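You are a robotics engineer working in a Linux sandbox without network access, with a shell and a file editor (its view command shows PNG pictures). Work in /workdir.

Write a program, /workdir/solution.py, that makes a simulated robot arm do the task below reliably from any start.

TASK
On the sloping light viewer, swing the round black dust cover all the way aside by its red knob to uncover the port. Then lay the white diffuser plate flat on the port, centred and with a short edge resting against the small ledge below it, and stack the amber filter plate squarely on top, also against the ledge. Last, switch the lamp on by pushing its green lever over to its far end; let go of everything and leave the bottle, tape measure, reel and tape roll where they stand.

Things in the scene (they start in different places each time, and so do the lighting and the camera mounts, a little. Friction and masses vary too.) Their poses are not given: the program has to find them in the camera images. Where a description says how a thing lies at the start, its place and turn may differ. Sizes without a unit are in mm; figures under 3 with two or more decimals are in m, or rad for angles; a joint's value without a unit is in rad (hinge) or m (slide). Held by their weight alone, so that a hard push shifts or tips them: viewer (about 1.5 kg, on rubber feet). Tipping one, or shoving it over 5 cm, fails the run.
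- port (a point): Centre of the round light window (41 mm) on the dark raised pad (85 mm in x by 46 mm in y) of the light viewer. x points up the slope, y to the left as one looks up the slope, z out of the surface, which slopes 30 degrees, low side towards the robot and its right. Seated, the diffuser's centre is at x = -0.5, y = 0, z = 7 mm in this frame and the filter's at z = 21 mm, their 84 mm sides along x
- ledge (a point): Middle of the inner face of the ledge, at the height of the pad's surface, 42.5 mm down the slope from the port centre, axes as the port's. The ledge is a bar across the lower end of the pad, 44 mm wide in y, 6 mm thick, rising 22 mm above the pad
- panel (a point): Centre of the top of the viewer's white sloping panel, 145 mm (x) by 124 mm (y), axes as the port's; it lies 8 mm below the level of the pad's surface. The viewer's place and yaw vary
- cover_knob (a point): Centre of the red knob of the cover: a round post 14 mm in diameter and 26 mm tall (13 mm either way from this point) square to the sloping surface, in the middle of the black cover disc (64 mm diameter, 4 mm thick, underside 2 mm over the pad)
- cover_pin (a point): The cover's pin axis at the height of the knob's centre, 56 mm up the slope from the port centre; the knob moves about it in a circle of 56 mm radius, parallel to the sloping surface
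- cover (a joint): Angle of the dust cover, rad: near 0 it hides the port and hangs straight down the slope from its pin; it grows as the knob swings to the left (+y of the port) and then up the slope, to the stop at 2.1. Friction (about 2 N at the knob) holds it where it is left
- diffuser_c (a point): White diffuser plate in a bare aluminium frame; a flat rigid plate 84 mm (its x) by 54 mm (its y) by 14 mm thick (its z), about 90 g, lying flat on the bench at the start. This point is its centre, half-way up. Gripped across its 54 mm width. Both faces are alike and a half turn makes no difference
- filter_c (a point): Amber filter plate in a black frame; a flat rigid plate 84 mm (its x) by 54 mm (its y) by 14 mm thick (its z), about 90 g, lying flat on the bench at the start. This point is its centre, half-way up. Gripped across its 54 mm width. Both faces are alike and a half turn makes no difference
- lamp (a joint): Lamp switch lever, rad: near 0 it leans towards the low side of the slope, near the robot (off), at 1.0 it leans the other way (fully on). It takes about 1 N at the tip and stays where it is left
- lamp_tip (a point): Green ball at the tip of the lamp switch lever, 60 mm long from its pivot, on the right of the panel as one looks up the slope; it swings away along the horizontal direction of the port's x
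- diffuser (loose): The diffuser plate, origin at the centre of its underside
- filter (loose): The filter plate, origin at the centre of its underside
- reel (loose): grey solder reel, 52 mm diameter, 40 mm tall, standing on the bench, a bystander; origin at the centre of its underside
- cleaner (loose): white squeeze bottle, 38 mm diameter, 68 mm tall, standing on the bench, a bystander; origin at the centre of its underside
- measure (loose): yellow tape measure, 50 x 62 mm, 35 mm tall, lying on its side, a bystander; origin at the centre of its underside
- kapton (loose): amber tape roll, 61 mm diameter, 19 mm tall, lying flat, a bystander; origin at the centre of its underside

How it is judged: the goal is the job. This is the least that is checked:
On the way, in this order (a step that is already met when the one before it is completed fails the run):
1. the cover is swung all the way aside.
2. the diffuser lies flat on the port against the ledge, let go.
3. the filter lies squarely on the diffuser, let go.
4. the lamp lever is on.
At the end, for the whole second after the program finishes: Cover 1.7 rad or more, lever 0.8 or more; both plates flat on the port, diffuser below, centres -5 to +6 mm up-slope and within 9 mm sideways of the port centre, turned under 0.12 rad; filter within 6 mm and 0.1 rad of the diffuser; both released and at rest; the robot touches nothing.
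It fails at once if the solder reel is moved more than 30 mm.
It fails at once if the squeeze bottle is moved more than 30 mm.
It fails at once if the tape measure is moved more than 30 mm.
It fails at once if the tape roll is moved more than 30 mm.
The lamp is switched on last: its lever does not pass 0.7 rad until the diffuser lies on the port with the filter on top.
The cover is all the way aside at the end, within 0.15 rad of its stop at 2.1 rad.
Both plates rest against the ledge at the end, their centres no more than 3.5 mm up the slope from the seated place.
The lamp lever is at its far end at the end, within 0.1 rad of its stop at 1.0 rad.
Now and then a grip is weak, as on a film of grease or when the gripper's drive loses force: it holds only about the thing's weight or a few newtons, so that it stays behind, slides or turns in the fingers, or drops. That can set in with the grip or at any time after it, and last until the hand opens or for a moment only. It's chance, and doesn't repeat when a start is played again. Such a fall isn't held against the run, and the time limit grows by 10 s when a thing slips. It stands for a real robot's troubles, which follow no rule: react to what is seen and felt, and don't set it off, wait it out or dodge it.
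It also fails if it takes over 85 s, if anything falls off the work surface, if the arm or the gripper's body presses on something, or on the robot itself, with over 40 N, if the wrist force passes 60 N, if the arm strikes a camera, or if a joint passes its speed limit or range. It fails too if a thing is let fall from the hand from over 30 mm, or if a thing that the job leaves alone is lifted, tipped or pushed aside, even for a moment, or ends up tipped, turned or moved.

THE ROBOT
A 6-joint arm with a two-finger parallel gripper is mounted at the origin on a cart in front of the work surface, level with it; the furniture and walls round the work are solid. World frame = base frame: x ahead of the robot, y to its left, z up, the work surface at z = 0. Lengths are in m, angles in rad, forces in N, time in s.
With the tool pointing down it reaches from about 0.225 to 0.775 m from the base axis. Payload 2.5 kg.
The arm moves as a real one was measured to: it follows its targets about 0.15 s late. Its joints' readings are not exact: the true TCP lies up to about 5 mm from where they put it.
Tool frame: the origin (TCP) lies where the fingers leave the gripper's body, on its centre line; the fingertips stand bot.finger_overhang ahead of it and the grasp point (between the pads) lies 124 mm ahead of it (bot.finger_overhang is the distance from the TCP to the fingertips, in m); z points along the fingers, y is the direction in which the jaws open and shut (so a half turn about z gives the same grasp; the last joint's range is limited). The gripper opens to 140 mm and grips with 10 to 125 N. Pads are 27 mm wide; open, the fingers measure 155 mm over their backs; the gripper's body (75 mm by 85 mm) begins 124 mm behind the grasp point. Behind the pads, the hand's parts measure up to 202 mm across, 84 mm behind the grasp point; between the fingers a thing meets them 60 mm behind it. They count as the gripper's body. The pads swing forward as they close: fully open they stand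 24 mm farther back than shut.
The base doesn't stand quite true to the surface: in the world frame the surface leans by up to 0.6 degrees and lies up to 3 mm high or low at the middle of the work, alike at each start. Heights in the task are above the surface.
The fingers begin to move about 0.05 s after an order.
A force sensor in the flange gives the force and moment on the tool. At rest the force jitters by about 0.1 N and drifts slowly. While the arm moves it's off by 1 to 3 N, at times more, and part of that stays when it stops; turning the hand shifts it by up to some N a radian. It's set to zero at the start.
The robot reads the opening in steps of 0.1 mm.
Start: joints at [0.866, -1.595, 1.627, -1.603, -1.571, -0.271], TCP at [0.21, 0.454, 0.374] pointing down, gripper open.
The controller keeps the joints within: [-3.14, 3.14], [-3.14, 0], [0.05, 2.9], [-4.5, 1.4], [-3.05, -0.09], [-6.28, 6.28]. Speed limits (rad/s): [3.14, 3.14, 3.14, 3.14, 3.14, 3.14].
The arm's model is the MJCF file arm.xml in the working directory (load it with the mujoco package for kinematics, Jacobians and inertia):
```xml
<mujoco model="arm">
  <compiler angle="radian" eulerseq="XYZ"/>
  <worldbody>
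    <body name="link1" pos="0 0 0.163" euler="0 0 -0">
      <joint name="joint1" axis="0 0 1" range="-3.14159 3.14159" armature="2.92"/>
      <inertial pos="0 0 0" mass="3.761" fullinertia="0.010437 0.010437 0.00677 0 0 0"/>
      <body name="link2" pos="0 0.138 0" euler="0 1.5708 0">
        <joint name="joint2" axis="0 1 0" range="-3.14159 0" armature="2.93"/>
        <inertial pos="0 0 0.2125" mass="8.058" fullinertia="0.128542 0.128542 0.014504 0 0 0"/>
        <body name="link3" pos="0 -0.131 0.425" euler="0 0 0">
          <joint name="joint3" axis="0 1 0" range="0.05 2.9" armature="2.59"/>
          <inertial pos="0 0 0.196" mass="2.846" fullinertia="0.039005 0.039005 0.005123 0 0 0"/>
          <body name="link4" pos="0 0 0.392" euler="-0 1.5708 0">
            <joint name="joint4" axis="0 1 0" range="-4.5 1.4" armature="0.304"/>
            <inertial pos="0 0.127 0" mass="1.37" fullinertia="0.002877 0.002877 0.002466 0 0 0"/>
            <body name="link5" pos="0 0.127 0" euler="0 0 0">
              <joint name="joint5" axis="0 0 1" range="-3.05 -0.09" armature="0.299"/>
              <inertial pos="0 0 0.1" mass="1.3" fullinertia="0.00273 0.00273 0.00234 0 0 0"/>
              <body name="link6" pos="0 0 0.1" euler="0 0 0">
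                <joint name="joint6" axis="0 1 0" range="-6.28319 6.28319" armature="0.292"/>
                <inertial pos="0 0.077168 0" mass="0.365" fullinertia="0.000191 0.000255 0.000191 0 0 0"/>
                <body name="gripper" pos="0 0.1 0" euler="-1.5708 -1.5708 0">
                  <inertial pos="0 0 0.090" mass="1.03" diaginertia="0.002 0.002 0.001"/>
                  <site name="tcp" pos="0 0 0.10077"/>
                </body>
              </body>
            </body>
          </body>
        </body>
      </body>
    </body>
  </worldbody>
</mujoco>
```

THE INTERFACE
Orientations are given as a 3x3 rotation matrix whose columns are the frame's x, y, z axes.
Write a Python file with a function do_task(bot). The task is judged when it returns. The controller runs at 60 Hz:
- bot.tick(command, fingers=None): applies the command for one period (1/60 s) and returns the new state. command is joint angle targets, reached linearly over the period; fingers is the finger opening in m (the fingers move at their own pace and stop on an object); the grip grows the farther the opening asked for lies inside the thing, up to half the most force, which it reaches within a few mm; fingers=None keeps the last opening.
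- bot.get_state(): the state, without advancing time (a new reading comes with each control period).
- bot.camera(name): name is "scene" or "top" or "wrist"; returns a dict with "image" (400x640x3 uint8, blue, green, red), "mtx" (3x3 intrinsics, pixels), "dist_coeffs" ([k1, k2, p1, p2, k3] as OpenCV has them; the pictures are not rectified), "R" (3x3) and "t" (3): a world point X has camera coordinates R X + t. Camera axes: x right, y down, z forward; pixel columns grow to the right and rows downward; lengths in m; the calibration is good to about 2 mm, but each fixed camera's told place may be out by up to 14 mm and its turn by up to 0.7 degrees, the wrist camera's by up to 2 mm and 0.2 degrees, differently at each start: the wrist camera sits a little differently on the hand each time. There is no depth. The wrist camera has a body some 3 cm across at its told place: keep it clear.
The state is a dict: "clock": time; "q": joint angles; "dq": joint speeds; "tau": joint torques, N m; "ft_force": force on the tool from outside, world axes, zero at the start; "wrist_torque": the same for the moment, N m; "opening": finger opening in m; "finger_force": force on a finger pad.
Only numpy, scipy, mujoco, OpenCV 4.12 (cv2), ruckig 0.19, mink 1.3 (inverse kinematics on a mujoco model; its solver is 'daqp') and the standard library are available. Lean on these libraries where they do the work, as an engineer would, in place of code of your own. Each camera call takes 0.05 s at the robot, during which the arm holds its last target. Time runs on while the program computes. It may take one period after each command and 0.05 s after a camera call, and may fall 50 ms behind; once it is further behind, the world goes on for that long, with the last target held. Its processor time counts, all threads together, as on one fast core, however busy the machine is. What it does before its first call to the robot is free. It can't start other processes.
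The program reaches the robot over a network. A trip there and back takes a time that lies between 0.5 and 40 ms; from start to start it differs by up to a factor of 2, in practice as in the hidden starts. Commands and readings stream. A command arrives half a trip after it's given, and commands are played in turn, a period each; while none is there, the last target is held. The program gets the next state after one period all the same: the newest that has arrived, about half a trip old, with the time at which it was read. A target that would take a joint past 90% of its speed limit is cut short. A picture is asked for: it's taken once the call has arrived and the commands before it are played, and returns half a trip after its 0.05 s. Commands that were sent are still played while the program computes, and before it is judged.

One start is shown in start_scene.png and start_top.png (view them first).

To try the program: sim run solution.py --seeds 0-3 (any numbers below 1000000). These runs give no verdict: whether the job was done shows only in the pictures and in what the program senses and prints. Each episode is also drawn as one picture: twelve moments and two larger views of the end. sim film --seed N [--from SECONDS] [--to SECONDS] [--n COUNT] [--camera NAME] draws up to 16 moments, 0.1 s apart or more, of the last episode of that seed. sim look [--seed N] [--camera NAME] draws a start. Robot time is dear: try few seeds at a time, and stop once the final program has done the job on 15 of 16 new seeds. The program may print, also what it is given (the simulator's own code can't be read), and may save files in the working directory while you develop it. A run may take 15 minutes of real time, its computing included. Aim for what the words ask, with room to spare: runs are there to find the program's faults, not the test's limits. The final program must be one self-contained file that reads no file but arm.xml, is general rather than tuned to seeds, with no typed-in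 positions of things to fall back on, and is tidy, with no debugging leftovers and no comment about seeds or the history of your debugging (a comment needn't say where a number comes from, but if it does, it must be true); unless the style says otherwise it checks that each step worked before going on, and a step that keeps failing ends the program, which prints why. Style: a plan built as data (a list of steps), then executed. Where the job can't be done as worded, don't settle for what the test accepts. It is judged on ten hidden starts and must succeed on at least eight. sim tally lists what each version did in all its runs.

View /workdir/start_scene.png

View /workdir/start_top.png

```bash
cd /workdir; ls -la; cat arm.xml; sim --help; sim run --help; sim look --help; sim film --help; nproc; python -V
```

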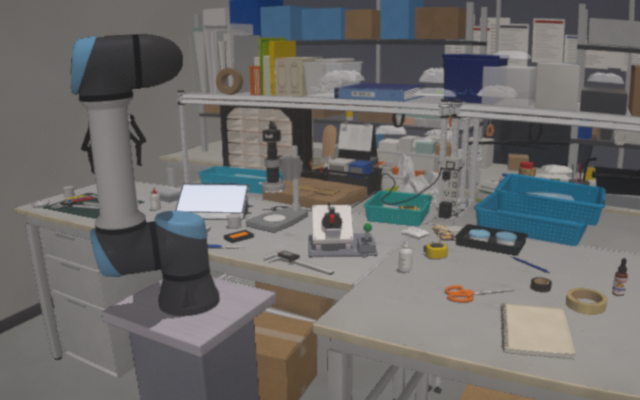

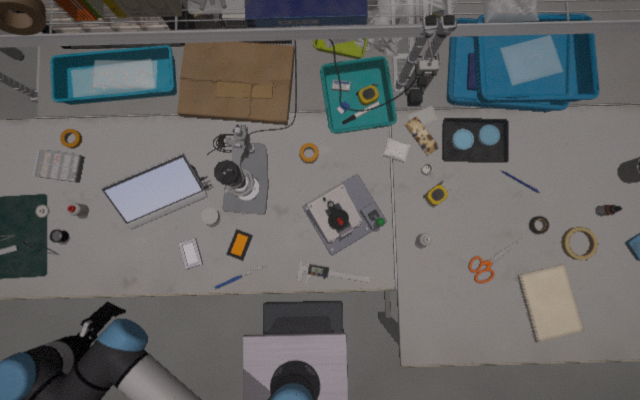

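```text
total 700
drwxr-xr-x  3 agent agent   4096 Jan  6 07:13 .
drwxr-xr-x 23 root  root    4096 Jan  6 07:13 ..
-rw-r--r--  1 agent agent   1910 Jan  1  1970 arm.xml
drwxr-xr-x  2 agent agent   4096 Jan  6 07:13 pics
-rw-r--r--  1 agent agent 306870 Jan  1  1970 start_scene.png
-rw-r--r--  1 agent agent 390075 Jan  1  1970 start_top.png
<mujoco model="arm">
  <compiler angle="radian" eulerseq="XYZ"/>
  <worldbody>
    <body name="link1" pos="0 0 0.163" euler="0 0 -0">
      <joint name="joint1" axis="0 0 1" range="-3.14159 3.14159" armature="2.92"/>
      <inertial pos="0 0 0" mass="3.761" fullinertia="0.010437 0.010437 0.00677 0 0 0"/>
      <body name="link2" pos="0 0.138 0" euler="0 1.5708 0">
        <joint name="joint2" axis="0 1 0" range="-3.14159 0" armature="2.93"/>
        <inertial pos="0 0 0.2125" mass="8.058" fullinertia="0.128542 0.128542 0.014504 0 0 0"/>
        <body name="link3" pos="0 -0.131 0.425" euler="0 0 0">
          <joint name="joint3" axis="0 1 0" range="0.05 2.9" armature="2.59"/>
          <inertial pos="0 0 0.196" mass="2.846" fullinertia="0.039005 0.039005 0.005123 0 0 0"/>
          <body name="link4" pos="0 0 0.392" euler="-0 1.5708 0">
            <joint name="joint4" axis="0 1 0" range="-4.5 1.4" armature="0.304"/>
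            <inertial pos="0 0.127 0" mass="1.37" fullinertia="0.002877 0.002877 0.002466 0 0 0"/>
            <body name="link5" pos="0 0.127 0" euler="0 0 0">
              <joint name="joint5" axis="0 0 1" range="-3.05 -0.09" armature="0.299"/>
              <inertial pos="0 0 0.1" mass="1.3" fullinertia="0.00273 0.00273 0.00234 0 0 0"/>
              <body name="link6" pos="0 0 0.1" euler="0 0 0">
                <joint name="joint6" axis="0 1 0" range="-6.28319 6.28319" armature="0.292"/>
                <inertial pos="0 0.077168 0" mass="0.365" fullinertia="0.000191 0.000255 0.000191 0 0 0"/>
                <body name="gripper" pos="0 0.1 0" euler="-1.5708 -1.5708 0">
                  <inertial pos="0 0 0.090" mass="1.03" diaginertia="0.002 0.002 0.001"/>
                  <site name="tcp" pos="0 0 0.10077"/>
                </body>
              </body>
            </body>
          </body>
        </body>
      </body>
    </body>
  </worldbody>
</mujoco>usage: sim [-h] {run,look,film,tally} ...

positional arguments:
  {run,look,film,tally}

options:
  -h, --help            show this help message and exit
usage: sim run [-h] [--seeds SEEDS] [--film] program

positional arguments:
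  program

options:
  -h, --help     show this help message and exit
  --seeds SEEDS
  --film
usage: sim look [-h] [--seed SEED] [--camera CAMERA]

options:
  -h, --help       show this help message and exit
  --seed SEED
  --camera CAMERA
usage: sim film [-h] [--seed SEED] [--from START] [--to STOP] [--n N]
                [--camera CAMERA]

options:
  -h, --help       show this help message and exit
  --seed SEED
  --from START
  --to STOP
  --n N
  --camera CAMERA
4
Python 3.13.15
```

```bash
cd /workdir; mkdir -p dev; cat > dev/p0.py <<'E'
import numpy as np, cv2, pickle, time
def do_task(bot):
    s=bot.get_state(); print(s, bot.finger_overhang, [a for a in dir(bot) if not a.startswith('_')])
    d={}
    for n in ['scene','top','wrist']:
        c=bot.camera(n); d[n]=c
        print(n,{k:v for k,v in c.items() if k!='image'}, -np.array(c['R']).T@np.array(c['t']))
    d['s']=s
    pickle.dump(d,open('dev/p0_%d.pkl'%(time.time()*1000),'wb'))
E
sim run dev/p0.py --seeds 0; ls dev pics; sim look --seed 1 --camera top;  sim look --seed 1 --camera wrist
```

```text
seed 0: ran (1.48 s)
  peaks (forces smoothed over 0.04 s; joint_speed as a share of its limit): {'wrist_N': 0.03, 'joint_speed': 0.0}
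  printed:
    {'clock': 0.0, 'q': array([ 0.865692, -1.594512,  1.627224, -1.6035  , -1.5708  , -0.271332]), 'dq': array([ 0.00054787, -0.0001061 , -0.00050462,  0.0001919 , -0.00050074,
           -0.00019416]), 'tau': array([ 5.16351420e-02, -2.22126690e+01, -2.37182484e+01, -2.64506198e+00,
            1.40132586e-02,  1.63669777e-03]), 'ft_force': array([0., 0., 0.]), 'wrist_torque': array([-7.12216829e-05, -1.00211183e-03,  6.06187869e-04]), 'finger_force': 0.0, 'opening': 0.14003000000000002} 0.1431 ['MotionError', 'camera', 'finger_overhang', 'get_state', 'tick']
    scene {'mtx': array([[541.77046315,   0.        , 319.72472271],
           [  0.        , 541.77046315, 205.73404425],
           [  0.        ,   0.        ,   1.        ]]), 'dist_coeffs': array([-0.18611312,  0.        ,  0.        ,  0.        ,  0.        ]), 'R': array([[ 0.46408367, -0.88530466, -0.02936006],
           [-0.27047645, -0.11006757, -0.95641394],
           [ 0.84348612,  0.4517973 , -0.29053462]]), 't': array([-0.33537945,  0.23463095,  1.31207967])} [-0.88761472 -0.86388178  0.59576213]
    top {'mtx': array([[451.12234927,   0.        , 319.42937646],
           [  0.        , 451.12234927, 200.21200143],
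           [  0.        ,   0.        ,   1.        ]]), 'dist_coeffs': array([-0.00442769,  0.        ,  0.        ,  0.        ,  0.        ]), 'R': array([[-0.0030402 , -0.99995172,  0.00934451],
           [-0.99313216,  0.00192627, -0.11698204],
           [ 0.11695839, -0.00963598, -0.99309007]]), 't': array([-0.05179834,  0.58671654,  1.3488745 ])} [ 0.4247674  -0.03992829  1.4086732 ]
    wrist {'mtx': array([[363.23954187,   0.        , 319.91807772],
           [  0.        , 363.23954187, 197.08226764],
           [  0.        ,   0.        ,   1.        ]]), 'dist_coeffs': array([-0.05002409,  0.        ,  0.        ,  0.        ,  0.        ]), 'R': array([[ 9.07177648e-01, -4.20747613e-01, -4.01480970e-04],
           [-4.07091762e-01, -8.77974480e-01,  2.51867246e-01],
           [-1.06325033e-01, -2.28324896e-01, -9.67761711e-01]]), 't': array([0.01814891, 0.45129982, 0.58814671])} [0.22979087 0.53815437 0.45552551]
1 run
dev:
p0.py
p0_1799219607113.pkl

pics:
picture: /workdir/pics/look_1.png
picture: /workdir/pics/look_2.png
```

```bash
cd /workdir; python -c "
import pickle,glob,cv2
d=pickle.load(open(glob.glob('dev/p0_*')[0],'rb'))
cv2.imwrite('dev/a.png',cv2.resize(d['top']['image'][100:320,150:470],None,fx=4,fy=4,interpolation=cv2.INTER_CUBIC))
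cv2.imwrite('dev/b.png',cv2.resize(d['scene']['image'][120:300,170:470],None,fx=4,fy=4,interpolation=cv2.INTER_CUBIC))
"
```

View /workdir/dev/a.png

View /workdir/dev/b.png

View /workdir/pics/look_1.png

View /workdir/pics/look_2.png

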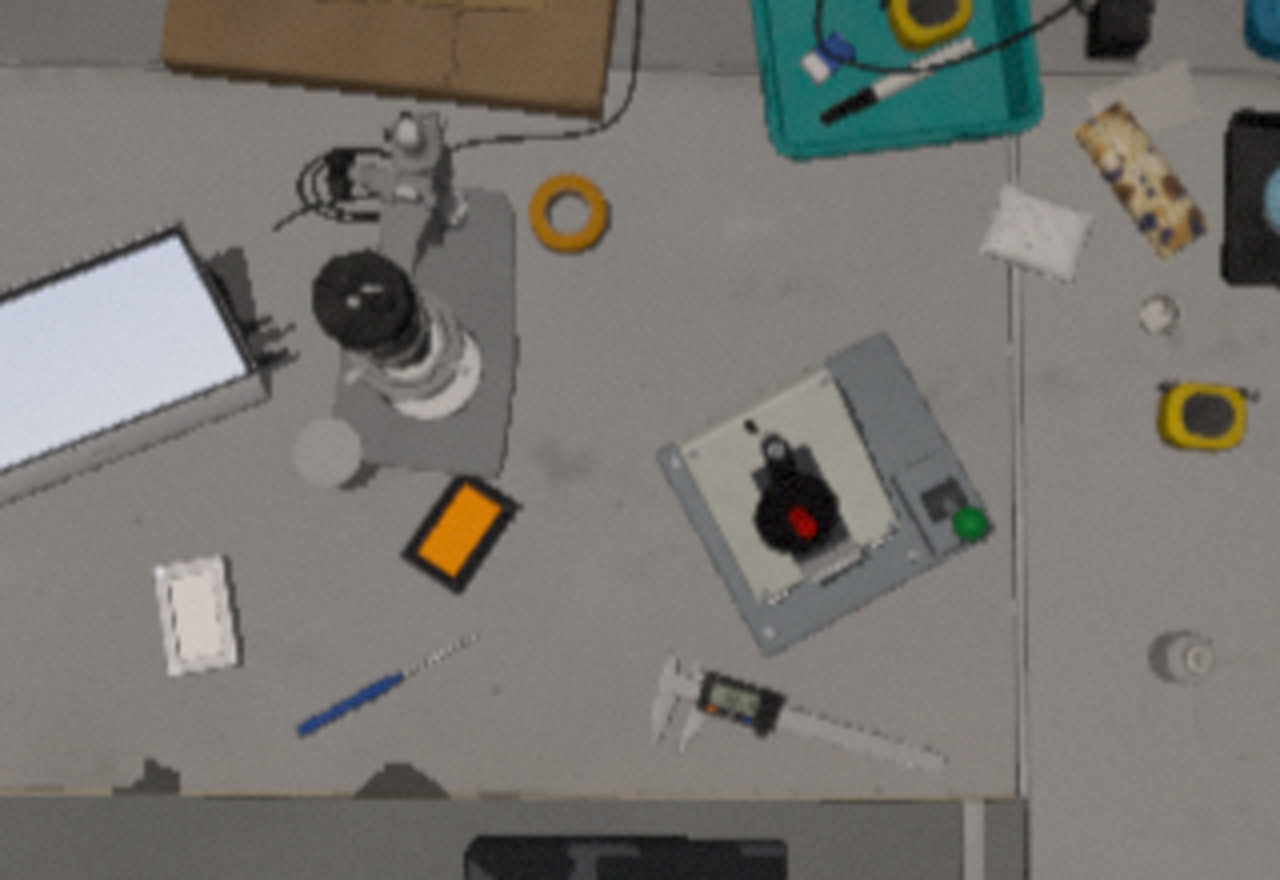

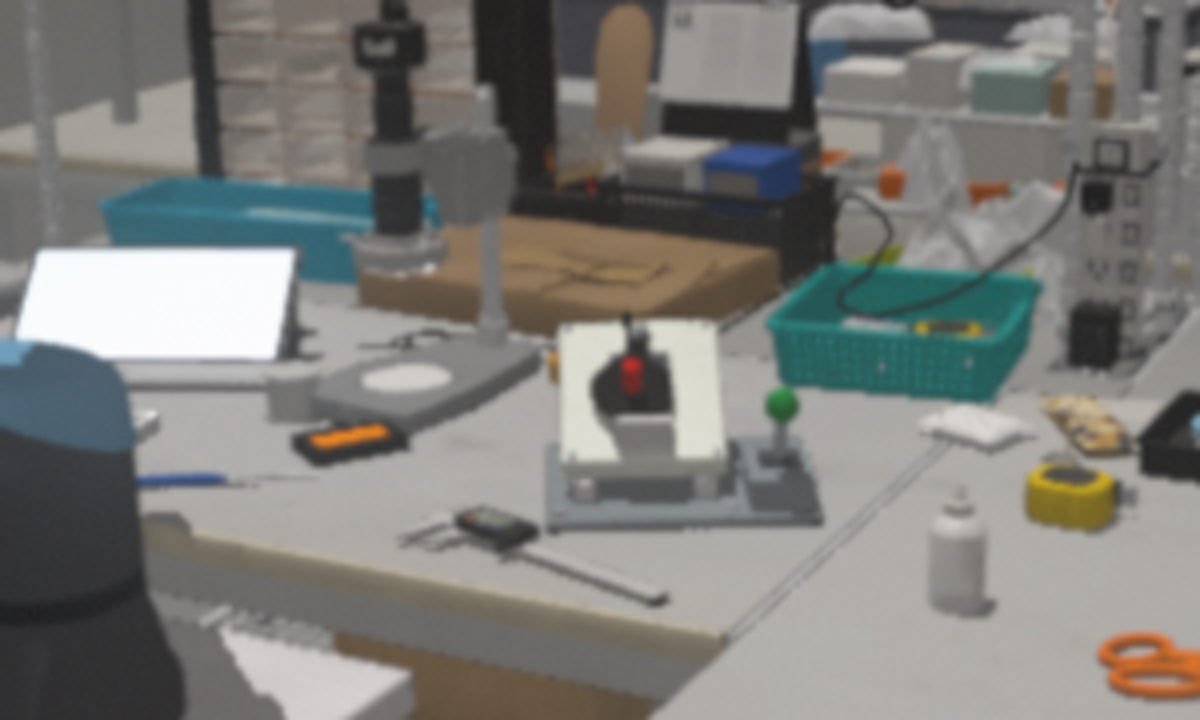

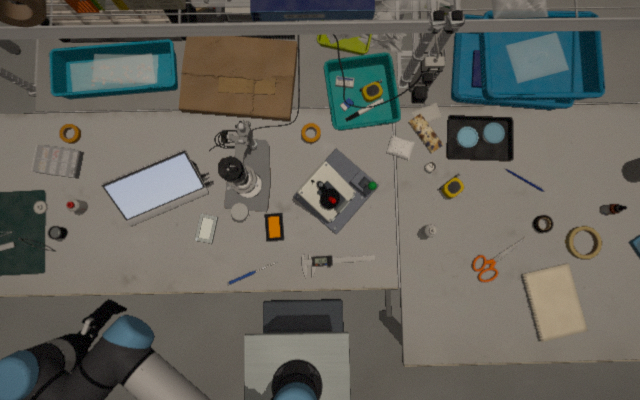

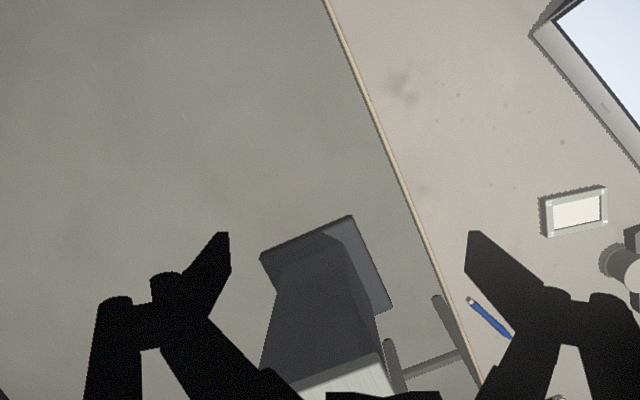

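```bash
cd /workdir; for s in 2 3 4 5 6 7 8 9 10 11 12 13; do sim look --seed $s --camera top; done; python -c "
import cv2,numpy as np
ims=[cv2.resize(cv2.imread('pics/look_%d.png'%i)[110:310,150:470],None,fx=1.7,fy=1.7,interpolation=cv2.INTER_CUBIC) for i in range(3,15)]
cv2.imwrite('dev/a.png',np.vstack([np.hstack(ims[i:i+3]) for i in range(0,12,3)]))
"
```

View /workdir/dev/a.png

```text
picture: /workdir/pics/look_3.png
picture: /workdir/pics/look_4.png
picture: /workdir/pics/look_5.png
picture: /workdir/pics/look_6.png
picture: /workdir/pics/look_7.png
picture: /workdir/pics/look_8.png
picture: /workdir/pics/look_9.png
picture: /workdir/pics/look_10.png
picture: /workdir/pics/look_11.png
picture: /workdir/pics/look_12.png
picture: /workdir/pics/look_13.png
picture: /workdir/pics/look_14.png
```

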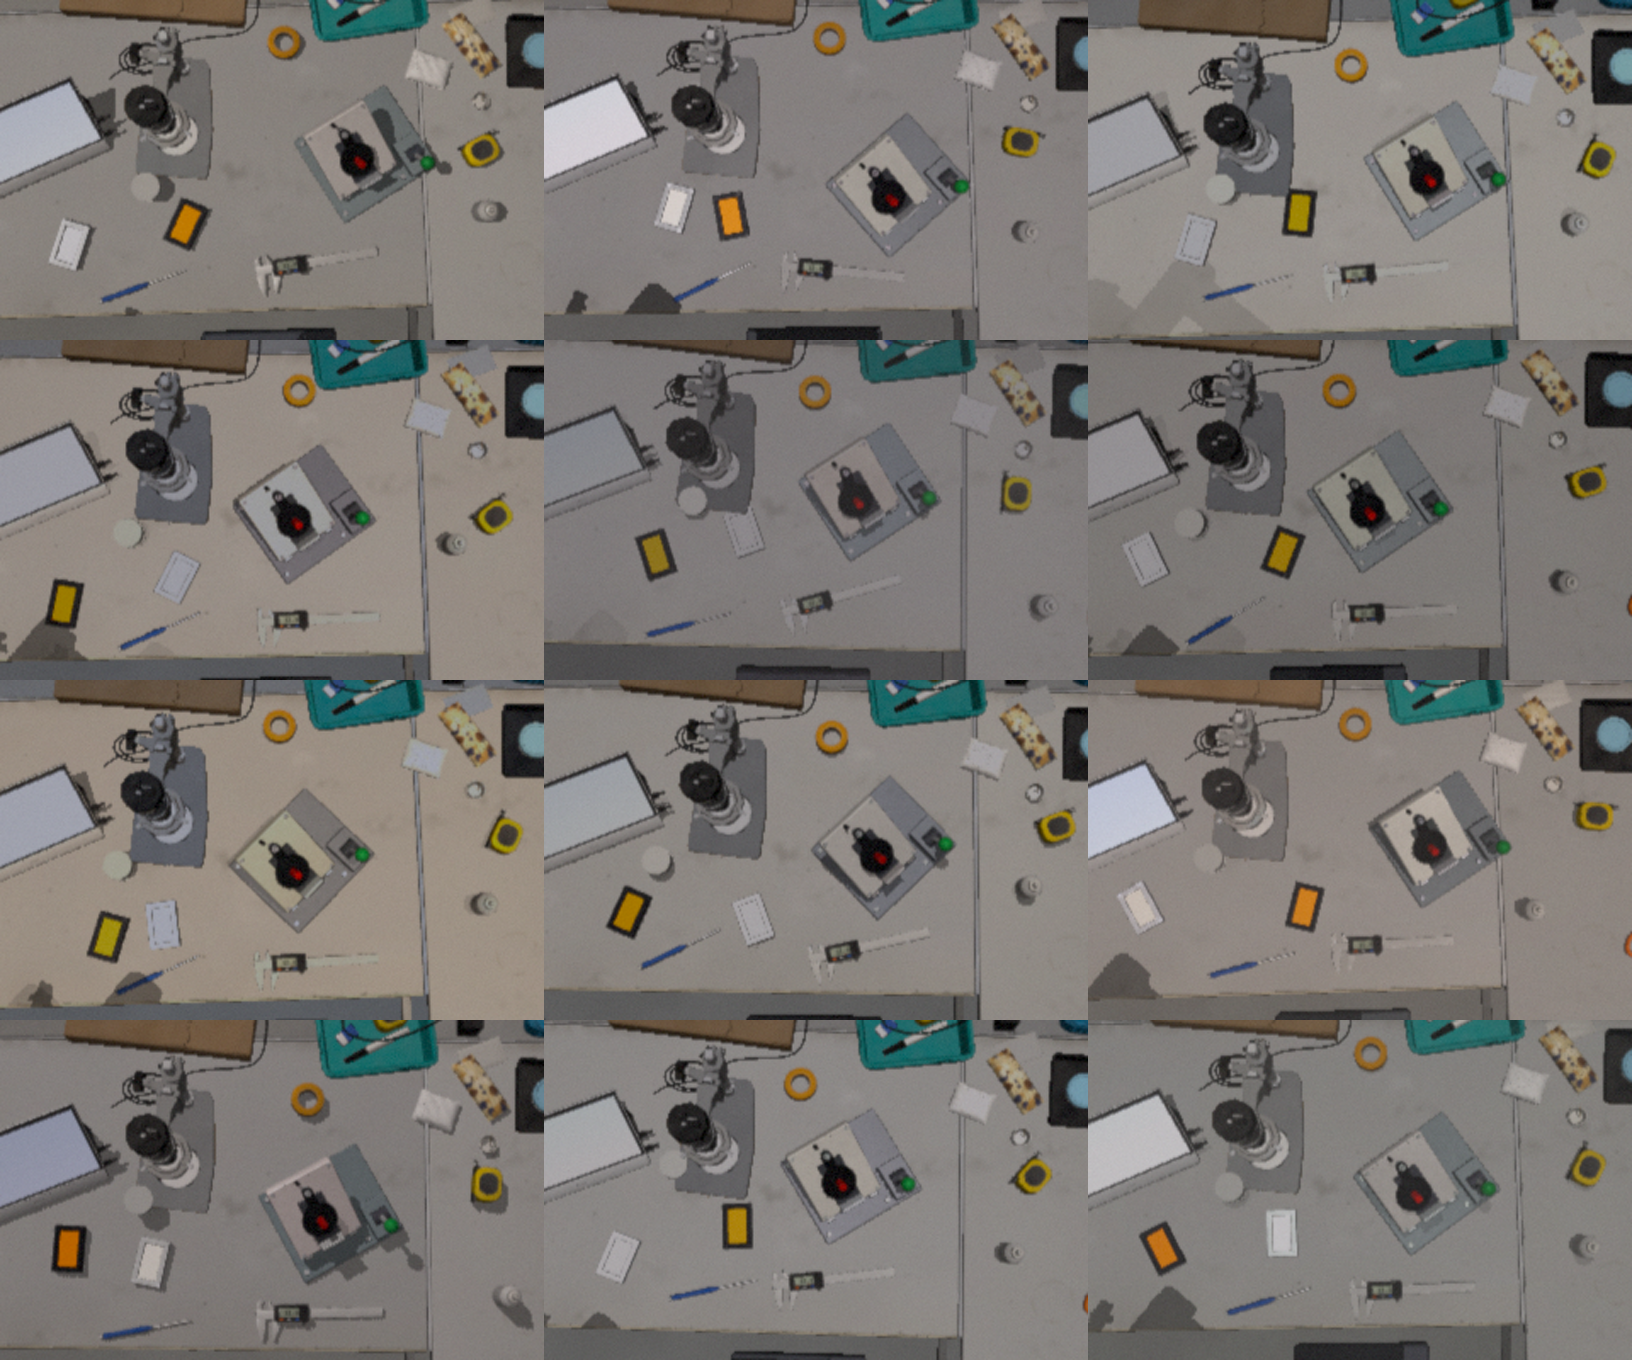

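```bash
cd /workdir; cat > dev/g.py <<'E'
import pickle,glob,cv2,numpy as np,mujoco
np.set_printoptions(precision=4,suppress=True)
d=pickle.load(open(glob.glob('dev/p0_*')[0],'rb'))
m=mujoco.MjModel.from_xml_path('arm.xml');D=mujoco.MjData(m);D.qpos[:]=d['s']['q'];mujoco.mj_kinematics(m,D)
p=D.site_xpos[0];R=D.site_xmat[0].reshape(3,3);print(p,R)
c=d['wrist'];C=-c['R'].T@c['t'];print(R.T@(C-p),R.T@c['R'].T)
def ray(c,u):
    n=cv2.undistortPoints(np.array([[u]],float),c['mtx'],c['dist_coeffs'])[0,0]
    return -c['R'].T@c['t'],c['R'].T@np.r_[n,1]
def tri(a,b):
    rs=[ray(d['top'],(150+a[0]/4-.4,100+a[1]/4-.4)),ray(d['scene'],(170+b[0]/4-.4,120+b[1]/4-.4))]
    A=0;B=0
    for o,v in rs:
        v=v/np.linalg.norm(v);P=np.eye(3)-np.outer(v,v);A=A+P;B=B+P@o
    return np.linalg.solve(A,B)
for n,a,b in [('knob',(802,522),(632,375)),('ball',(968,523),(782,404)),('filter',(460,533),(350,436)),('mic top',(362,298),(390,20)),('mic ring',(415,365),(398,255)),('post',(405,130),(485,90)),('reel',(328,452),(295,372)),('bottle',(1197,657),(958,490)),('measure',(1203,415),(1072,475)),('base corner',(500,472),(415,415))]: print(n,tri(a,b))
E
python dev/g.py; python - <<'E'
import mink,inspect
print(inspect.signature(mink.solve_ik)); print(inspect.signature(mink.FrameTask.__init__))
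E
```

```text
[0.2102 0.4537 0.3743] [[ 0.4203  0.9074 -0.    ]
 [ 0.9074 -0.4203 -0.    ]
 [-0.      0.     -1.    ]]
[ 0.0849 -0.0177 -0.0812] [[-0.0005 -0.9678 -0.2519]
 [ 1.     -0.0004 -0.0005]
 [ 0.0004 -0.2519  0.9678]]
knob [ 0.4937 -0.1453  0.0979]
ball [ 0.493  -0.2678  0.0904]
filter [0.4897 0.1131 0.0154]
mic top [0.6167 0.1364 0.3381]
mic ring [0.6035 0.1319 0.1391]
post [0.7425 0.1234 0.2573]
reel [0.5508 0.2104 0.0407]
bottle [ 0.3951 -0.4356  0.0818]
measure [ 0.5787 -0.4623  0.0325]
base corner [0.5368 0.0808 0.023 ]
(configuration: mink.configuration.Configuration, tasks: Sequence[mink.tasks.task.BaseTask], dt: float, solver: str, damping: float = 1e-12, safety_break: bool = False, limits: Optional[Sequence[mink.limits.limit.Limit]] = None, constraints: Optional[Sequence[mink.tasks.task.Task]] = None, **kwargs) -> numpy.ndarray
(self, frame_name: 'str | int', frame_type: 'str', position_cost: 'npt.ArrayLike', orientation_cost: 'npt.ArrayLike', gain: 'float' = 1.0, lm_damping: 'float' = 0.0)
```

```bash
cd /workdir; cat > dev/base.py <<'E'
import numpy as np, cv2, mujoco, mink, pickle, time
from ruckig import Ruckig, InputParameter, Trajectory
from scipy.spatial.transform import Rotation
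np.set_printoptions(precision=4,suppress=True,linewidth=150)
DT=1/60
def rot(axis,a): return Rotation.from_euler(axis,a).as_matrix()
DOWN=np.diag([-1.,1,-1])
def profile(a,b,v,acc,j):
    n=len(a); i=InputParameter(n); i.current_position=list(a); i.target_position=list(b)
    i.max_velocity=[v]*n;i.max_acceleration=[acc]*n;i.max_jerk=[j]*n
    from ruckig import Synchronization
    i.synchronization=Synchronization.Phase
    t=Trajectory(n);Ruckig(n).calculate(i,t)
    return [np.array(t.at_time(min(k*DT,t.duration))[0]) for k in range(1,int(t.duration/DT)+2)]
class Arm:
    def __init__(s,bot):
        s.m=mujoco.MjModel.from_xml_path('arm.xml');s.c=mink.Configuration(s.m);s.task=mink.FrameTask('tcp','site',1,1)
        s.bot=bot;s.s=bot.get_state();s.q=np.array(s.s['q']);s.log=[];s.pics=[];s.f=None
    def fk(s,q):
        s.c.update(q);T=s.c.get_transform_frame_to_world('tcp','site').as_matrix();return T[:3,3],T[:3,:3]
    def ik(s,p,R,q):
        s.c.update(q);s.task.set_target(mink.SE3.from_rotation_and_translation(mink.SO3.from_matrix(R),p))
        for k in range(60):
            v=mink.solve_ik(s.c,[s.task],1,'daqp',1e-6);n=np.abs(v).max()
            s.c.integrate_inplace(v*min(1,.3/(n+1e-12)),1)
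            if n<2e-3:break
        return s.c.q.copy()
    def tick(s,q):
        s.q=q;s.s=s.bot.tick(q,s.f);s.log.append((q.copy(),s.s))
    def wait(s,t):
        for _ in range(int(t/DT)):s.tick(s.q)
    def mj(s,q):
        for x in profile(s.q,q,1.8,4,25):s.tick(x)
    def ml(s,p,R,v=.3,guard=None):
        p0,R0=s.fk(s.q);w=Rotation.from_matrix(R@R0.T).as_rotvec();L=max(np.linalg.norm(p-p0),.2*np.linalg.norm(w),1e-6)
        for u in profile([0],[L],v,.8,6):
            u=u[0]/L;s.tick(s.ik(p0+u*(p-p0),Rotation.from_rotvec(w*u).as_matrix()@R0,s.q))
            if guard and guard():return True
    def pic(s,n='wrist'):
        c=s.bot.camera(n);c['q']=s.bot.get_state()['q'];c['name']=n;s.pics.append(c);return c
def bp(c,u,z):
    n=cv2.undistortPoints(np.array([[u]],float),c['mtx'],c['dist_coeffs'])[0,0]
    o,v=-c['R'].T@c['t'],c['R'].T@np.r_[n,1];return o+v*(z-o[2])/v[2]
def coarse(c):
    h=cv2.cvtColor(c['image'],cv2.COLOR_BGR2HSV).astype(int);roi=np.zeros(h.shape[:2],bool);roi[165:260,290:420]=1
    r=((h[...,0]<6)|(h[...,0]>172))&(h[...,1]>150)&(h[...,2]>60)&roi;g=(abs(h[...,0]-68)<14)&(h[...,1]>130)&(h[...,2]>40)&roi
    k=bp(c,np.argwhere(r).mean(0)[::-1],.098);b=bp(c,np.argwhere(g).mean(0)[::-1],.09)
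    return k,b,np.arctan2(*(b-k)[1::-1])-np.arctan2(-.107,-.06)
E
cat > dev/p1_body.py <<'E'
def do_task(bot):
    a=Arm(bot);k,b,yaw=coarse(a.pic('top'));a.pic('scene');print(k,b,yaw)
    q=a.q.copy();q[0]=.1;q[5]+=2.0
    a.mj(a.ik(np.array([.43,.2,.36]),DOWN,q));a.wait(.4);a.pic();print(a.q)
    a.ml(np.array([.44,.2,.25]),DOWN);a.wait(.4);a.pic()
    a.ml(np.array([.40,.05,.36]),DOWN)
    V=rot('z',yaw)@rot('y',-np.pi/6)
    a.ml(k+np.array([0,0,.24]),rot('z',yaw)@DOWN);a.wait(.4);a.pic()
    a.ml(k+V@[0.02,0,.25],V@DOWN);a.wait(.4);a.pic();print(a.q)
    a.ml(k+V@[0.03,0,.17],V@DOWN);a.wait(.4);a.pic()
    a.ml(k+V@[0.03,-0.09,.19],V@DOWN);a.wait(.4);a.pic()
    a.ml(k+V@[0.03,0.07,.19],V@DOWN);a.wait(.4);a.pic()
    a.f=0;a.wait(1.5);a.pic()
    pickle.dump(dict(pics=a.pics,log=a.log),open('dev/p1_%d.pkl'%(time.time()*1000),'wb'))
E
cat dev/base.py dev/p1_body.py > dev/p1.py; sim run dev/p1.py --seeds 0; python -c "
import pickle,glob,cv2,numpy as np
d=pickle.load(open(sorted(glob.glob('dev/p1_*pkl'))[-1],'rb'))
ims=[c['image'] for c in d['pics'][2:]]
cv2.imwrite('dev/a.png',np.vstack([np.hstack(ims[i:i+2]) for i in range(0,8,2)]))
"
```

View /workdir/dev/a.png

```text
seed 0: ran (15.67 s)
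  peaks (forces smoothed over 0.04 s; joint_speed as a share of its limit): {'wrist_N': 1.32, 'joint_speed': 0.57}
  printed:
    [ 0.4908 -0.1418  0.098 ] [ 0.4907 -0.2649  0.09  ] 0.5104827216040912
    [ 0.1489 -1.6562  1.7217 -1.6364 -1.5708  3.2905]
    [-1.0144 -1.8433  2.0399 -1.794  -1.0478  1.6238]
seed 0 drawn, picture: /workdir/pics/film_2_0.png
1 run
```

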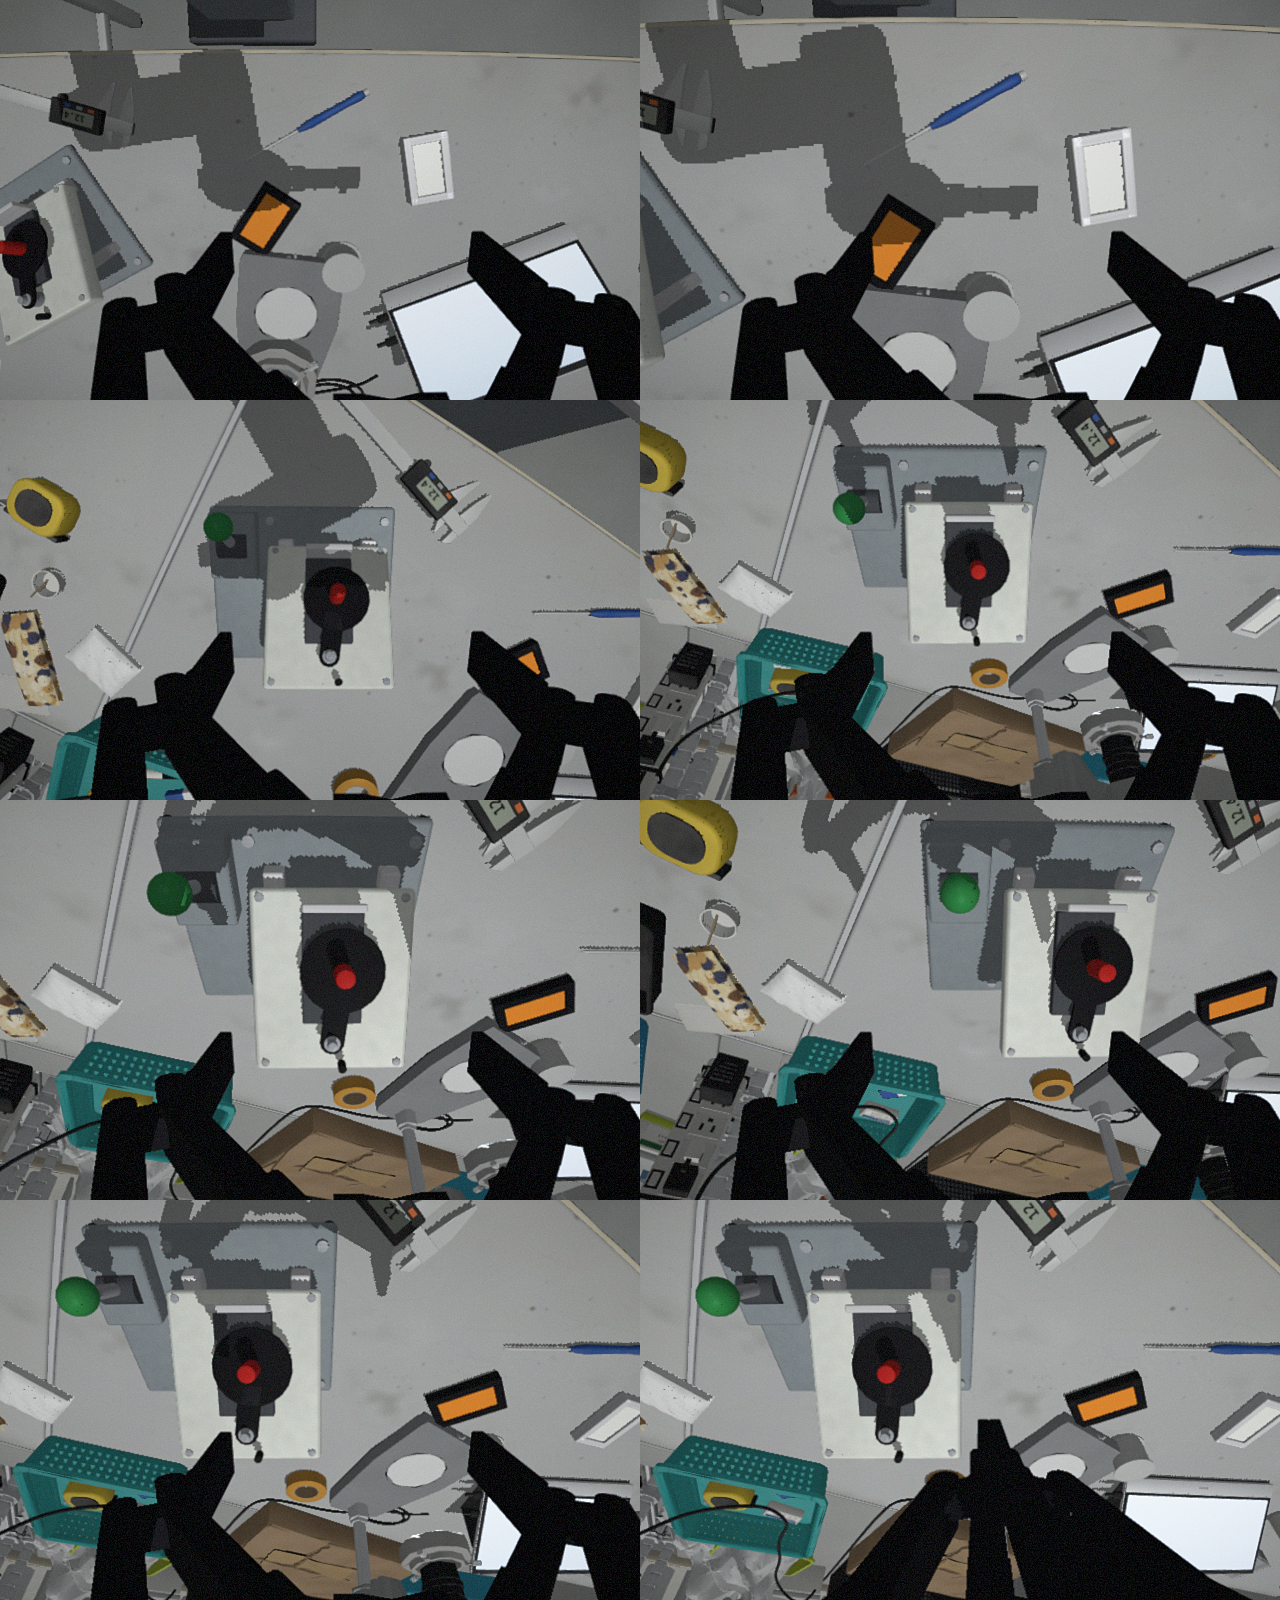

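```bash
cd /workdir; cat > dev/g.py <<'E'
from base import *
import glob
d=pickle.load(open(sorted(glob.glob('dev/p1_*pkl'))[-1],'rb'))
class B:
    def get_state(s):return dict(q=np.zeros(6))
a=Arm(B())
P=d['pics']
for c in P[2:]:
    p,R=a.fk(c['q']);C=-c['R'].T@c['t'];print(R.T@(C-p)*1000,Rotation.from_matrix(R.T@c['R'].T).as_rotvec())
up=lambda im,f:cv2.resize(im,None,fx=f,fy=f,interpolation=cv2.INTER_CUBIC)
cv2.imwrite('dev/a.png',up((255*(P[6]['image'][0:300,130:450]/255)**.7).astype('u1'),4))
cv2.imwrite('dev/b.png',up(P[3]['image'][100:320,180:530],4))
L=d['log'];t=np.array([s['clock'] for q,s in L]);print(len(L),t[-1])
for i in range(0,len(L),12):
    q,s=L[i];print('%.2f'%s['clock'],(a.fk(s['q'])[0]-a.fk(q)[0])*1000,s['ft_force'],s['opening'])
E
PYTHONPATH=dev python dev/g.py
```

View /workdir/dev/a.png

View /workdir/dev/b.png

```text
Traceback (most recent call last):
  File "/workdir/dev/g.py", line 1, in <module>
    from base import *
  File "/workdir/dev/base.py", line 1, in <module>
    import numpy as np, cv2, mujoco, mink, pickle, time
ModuleNotFoundError: No module named 'cv2'
```

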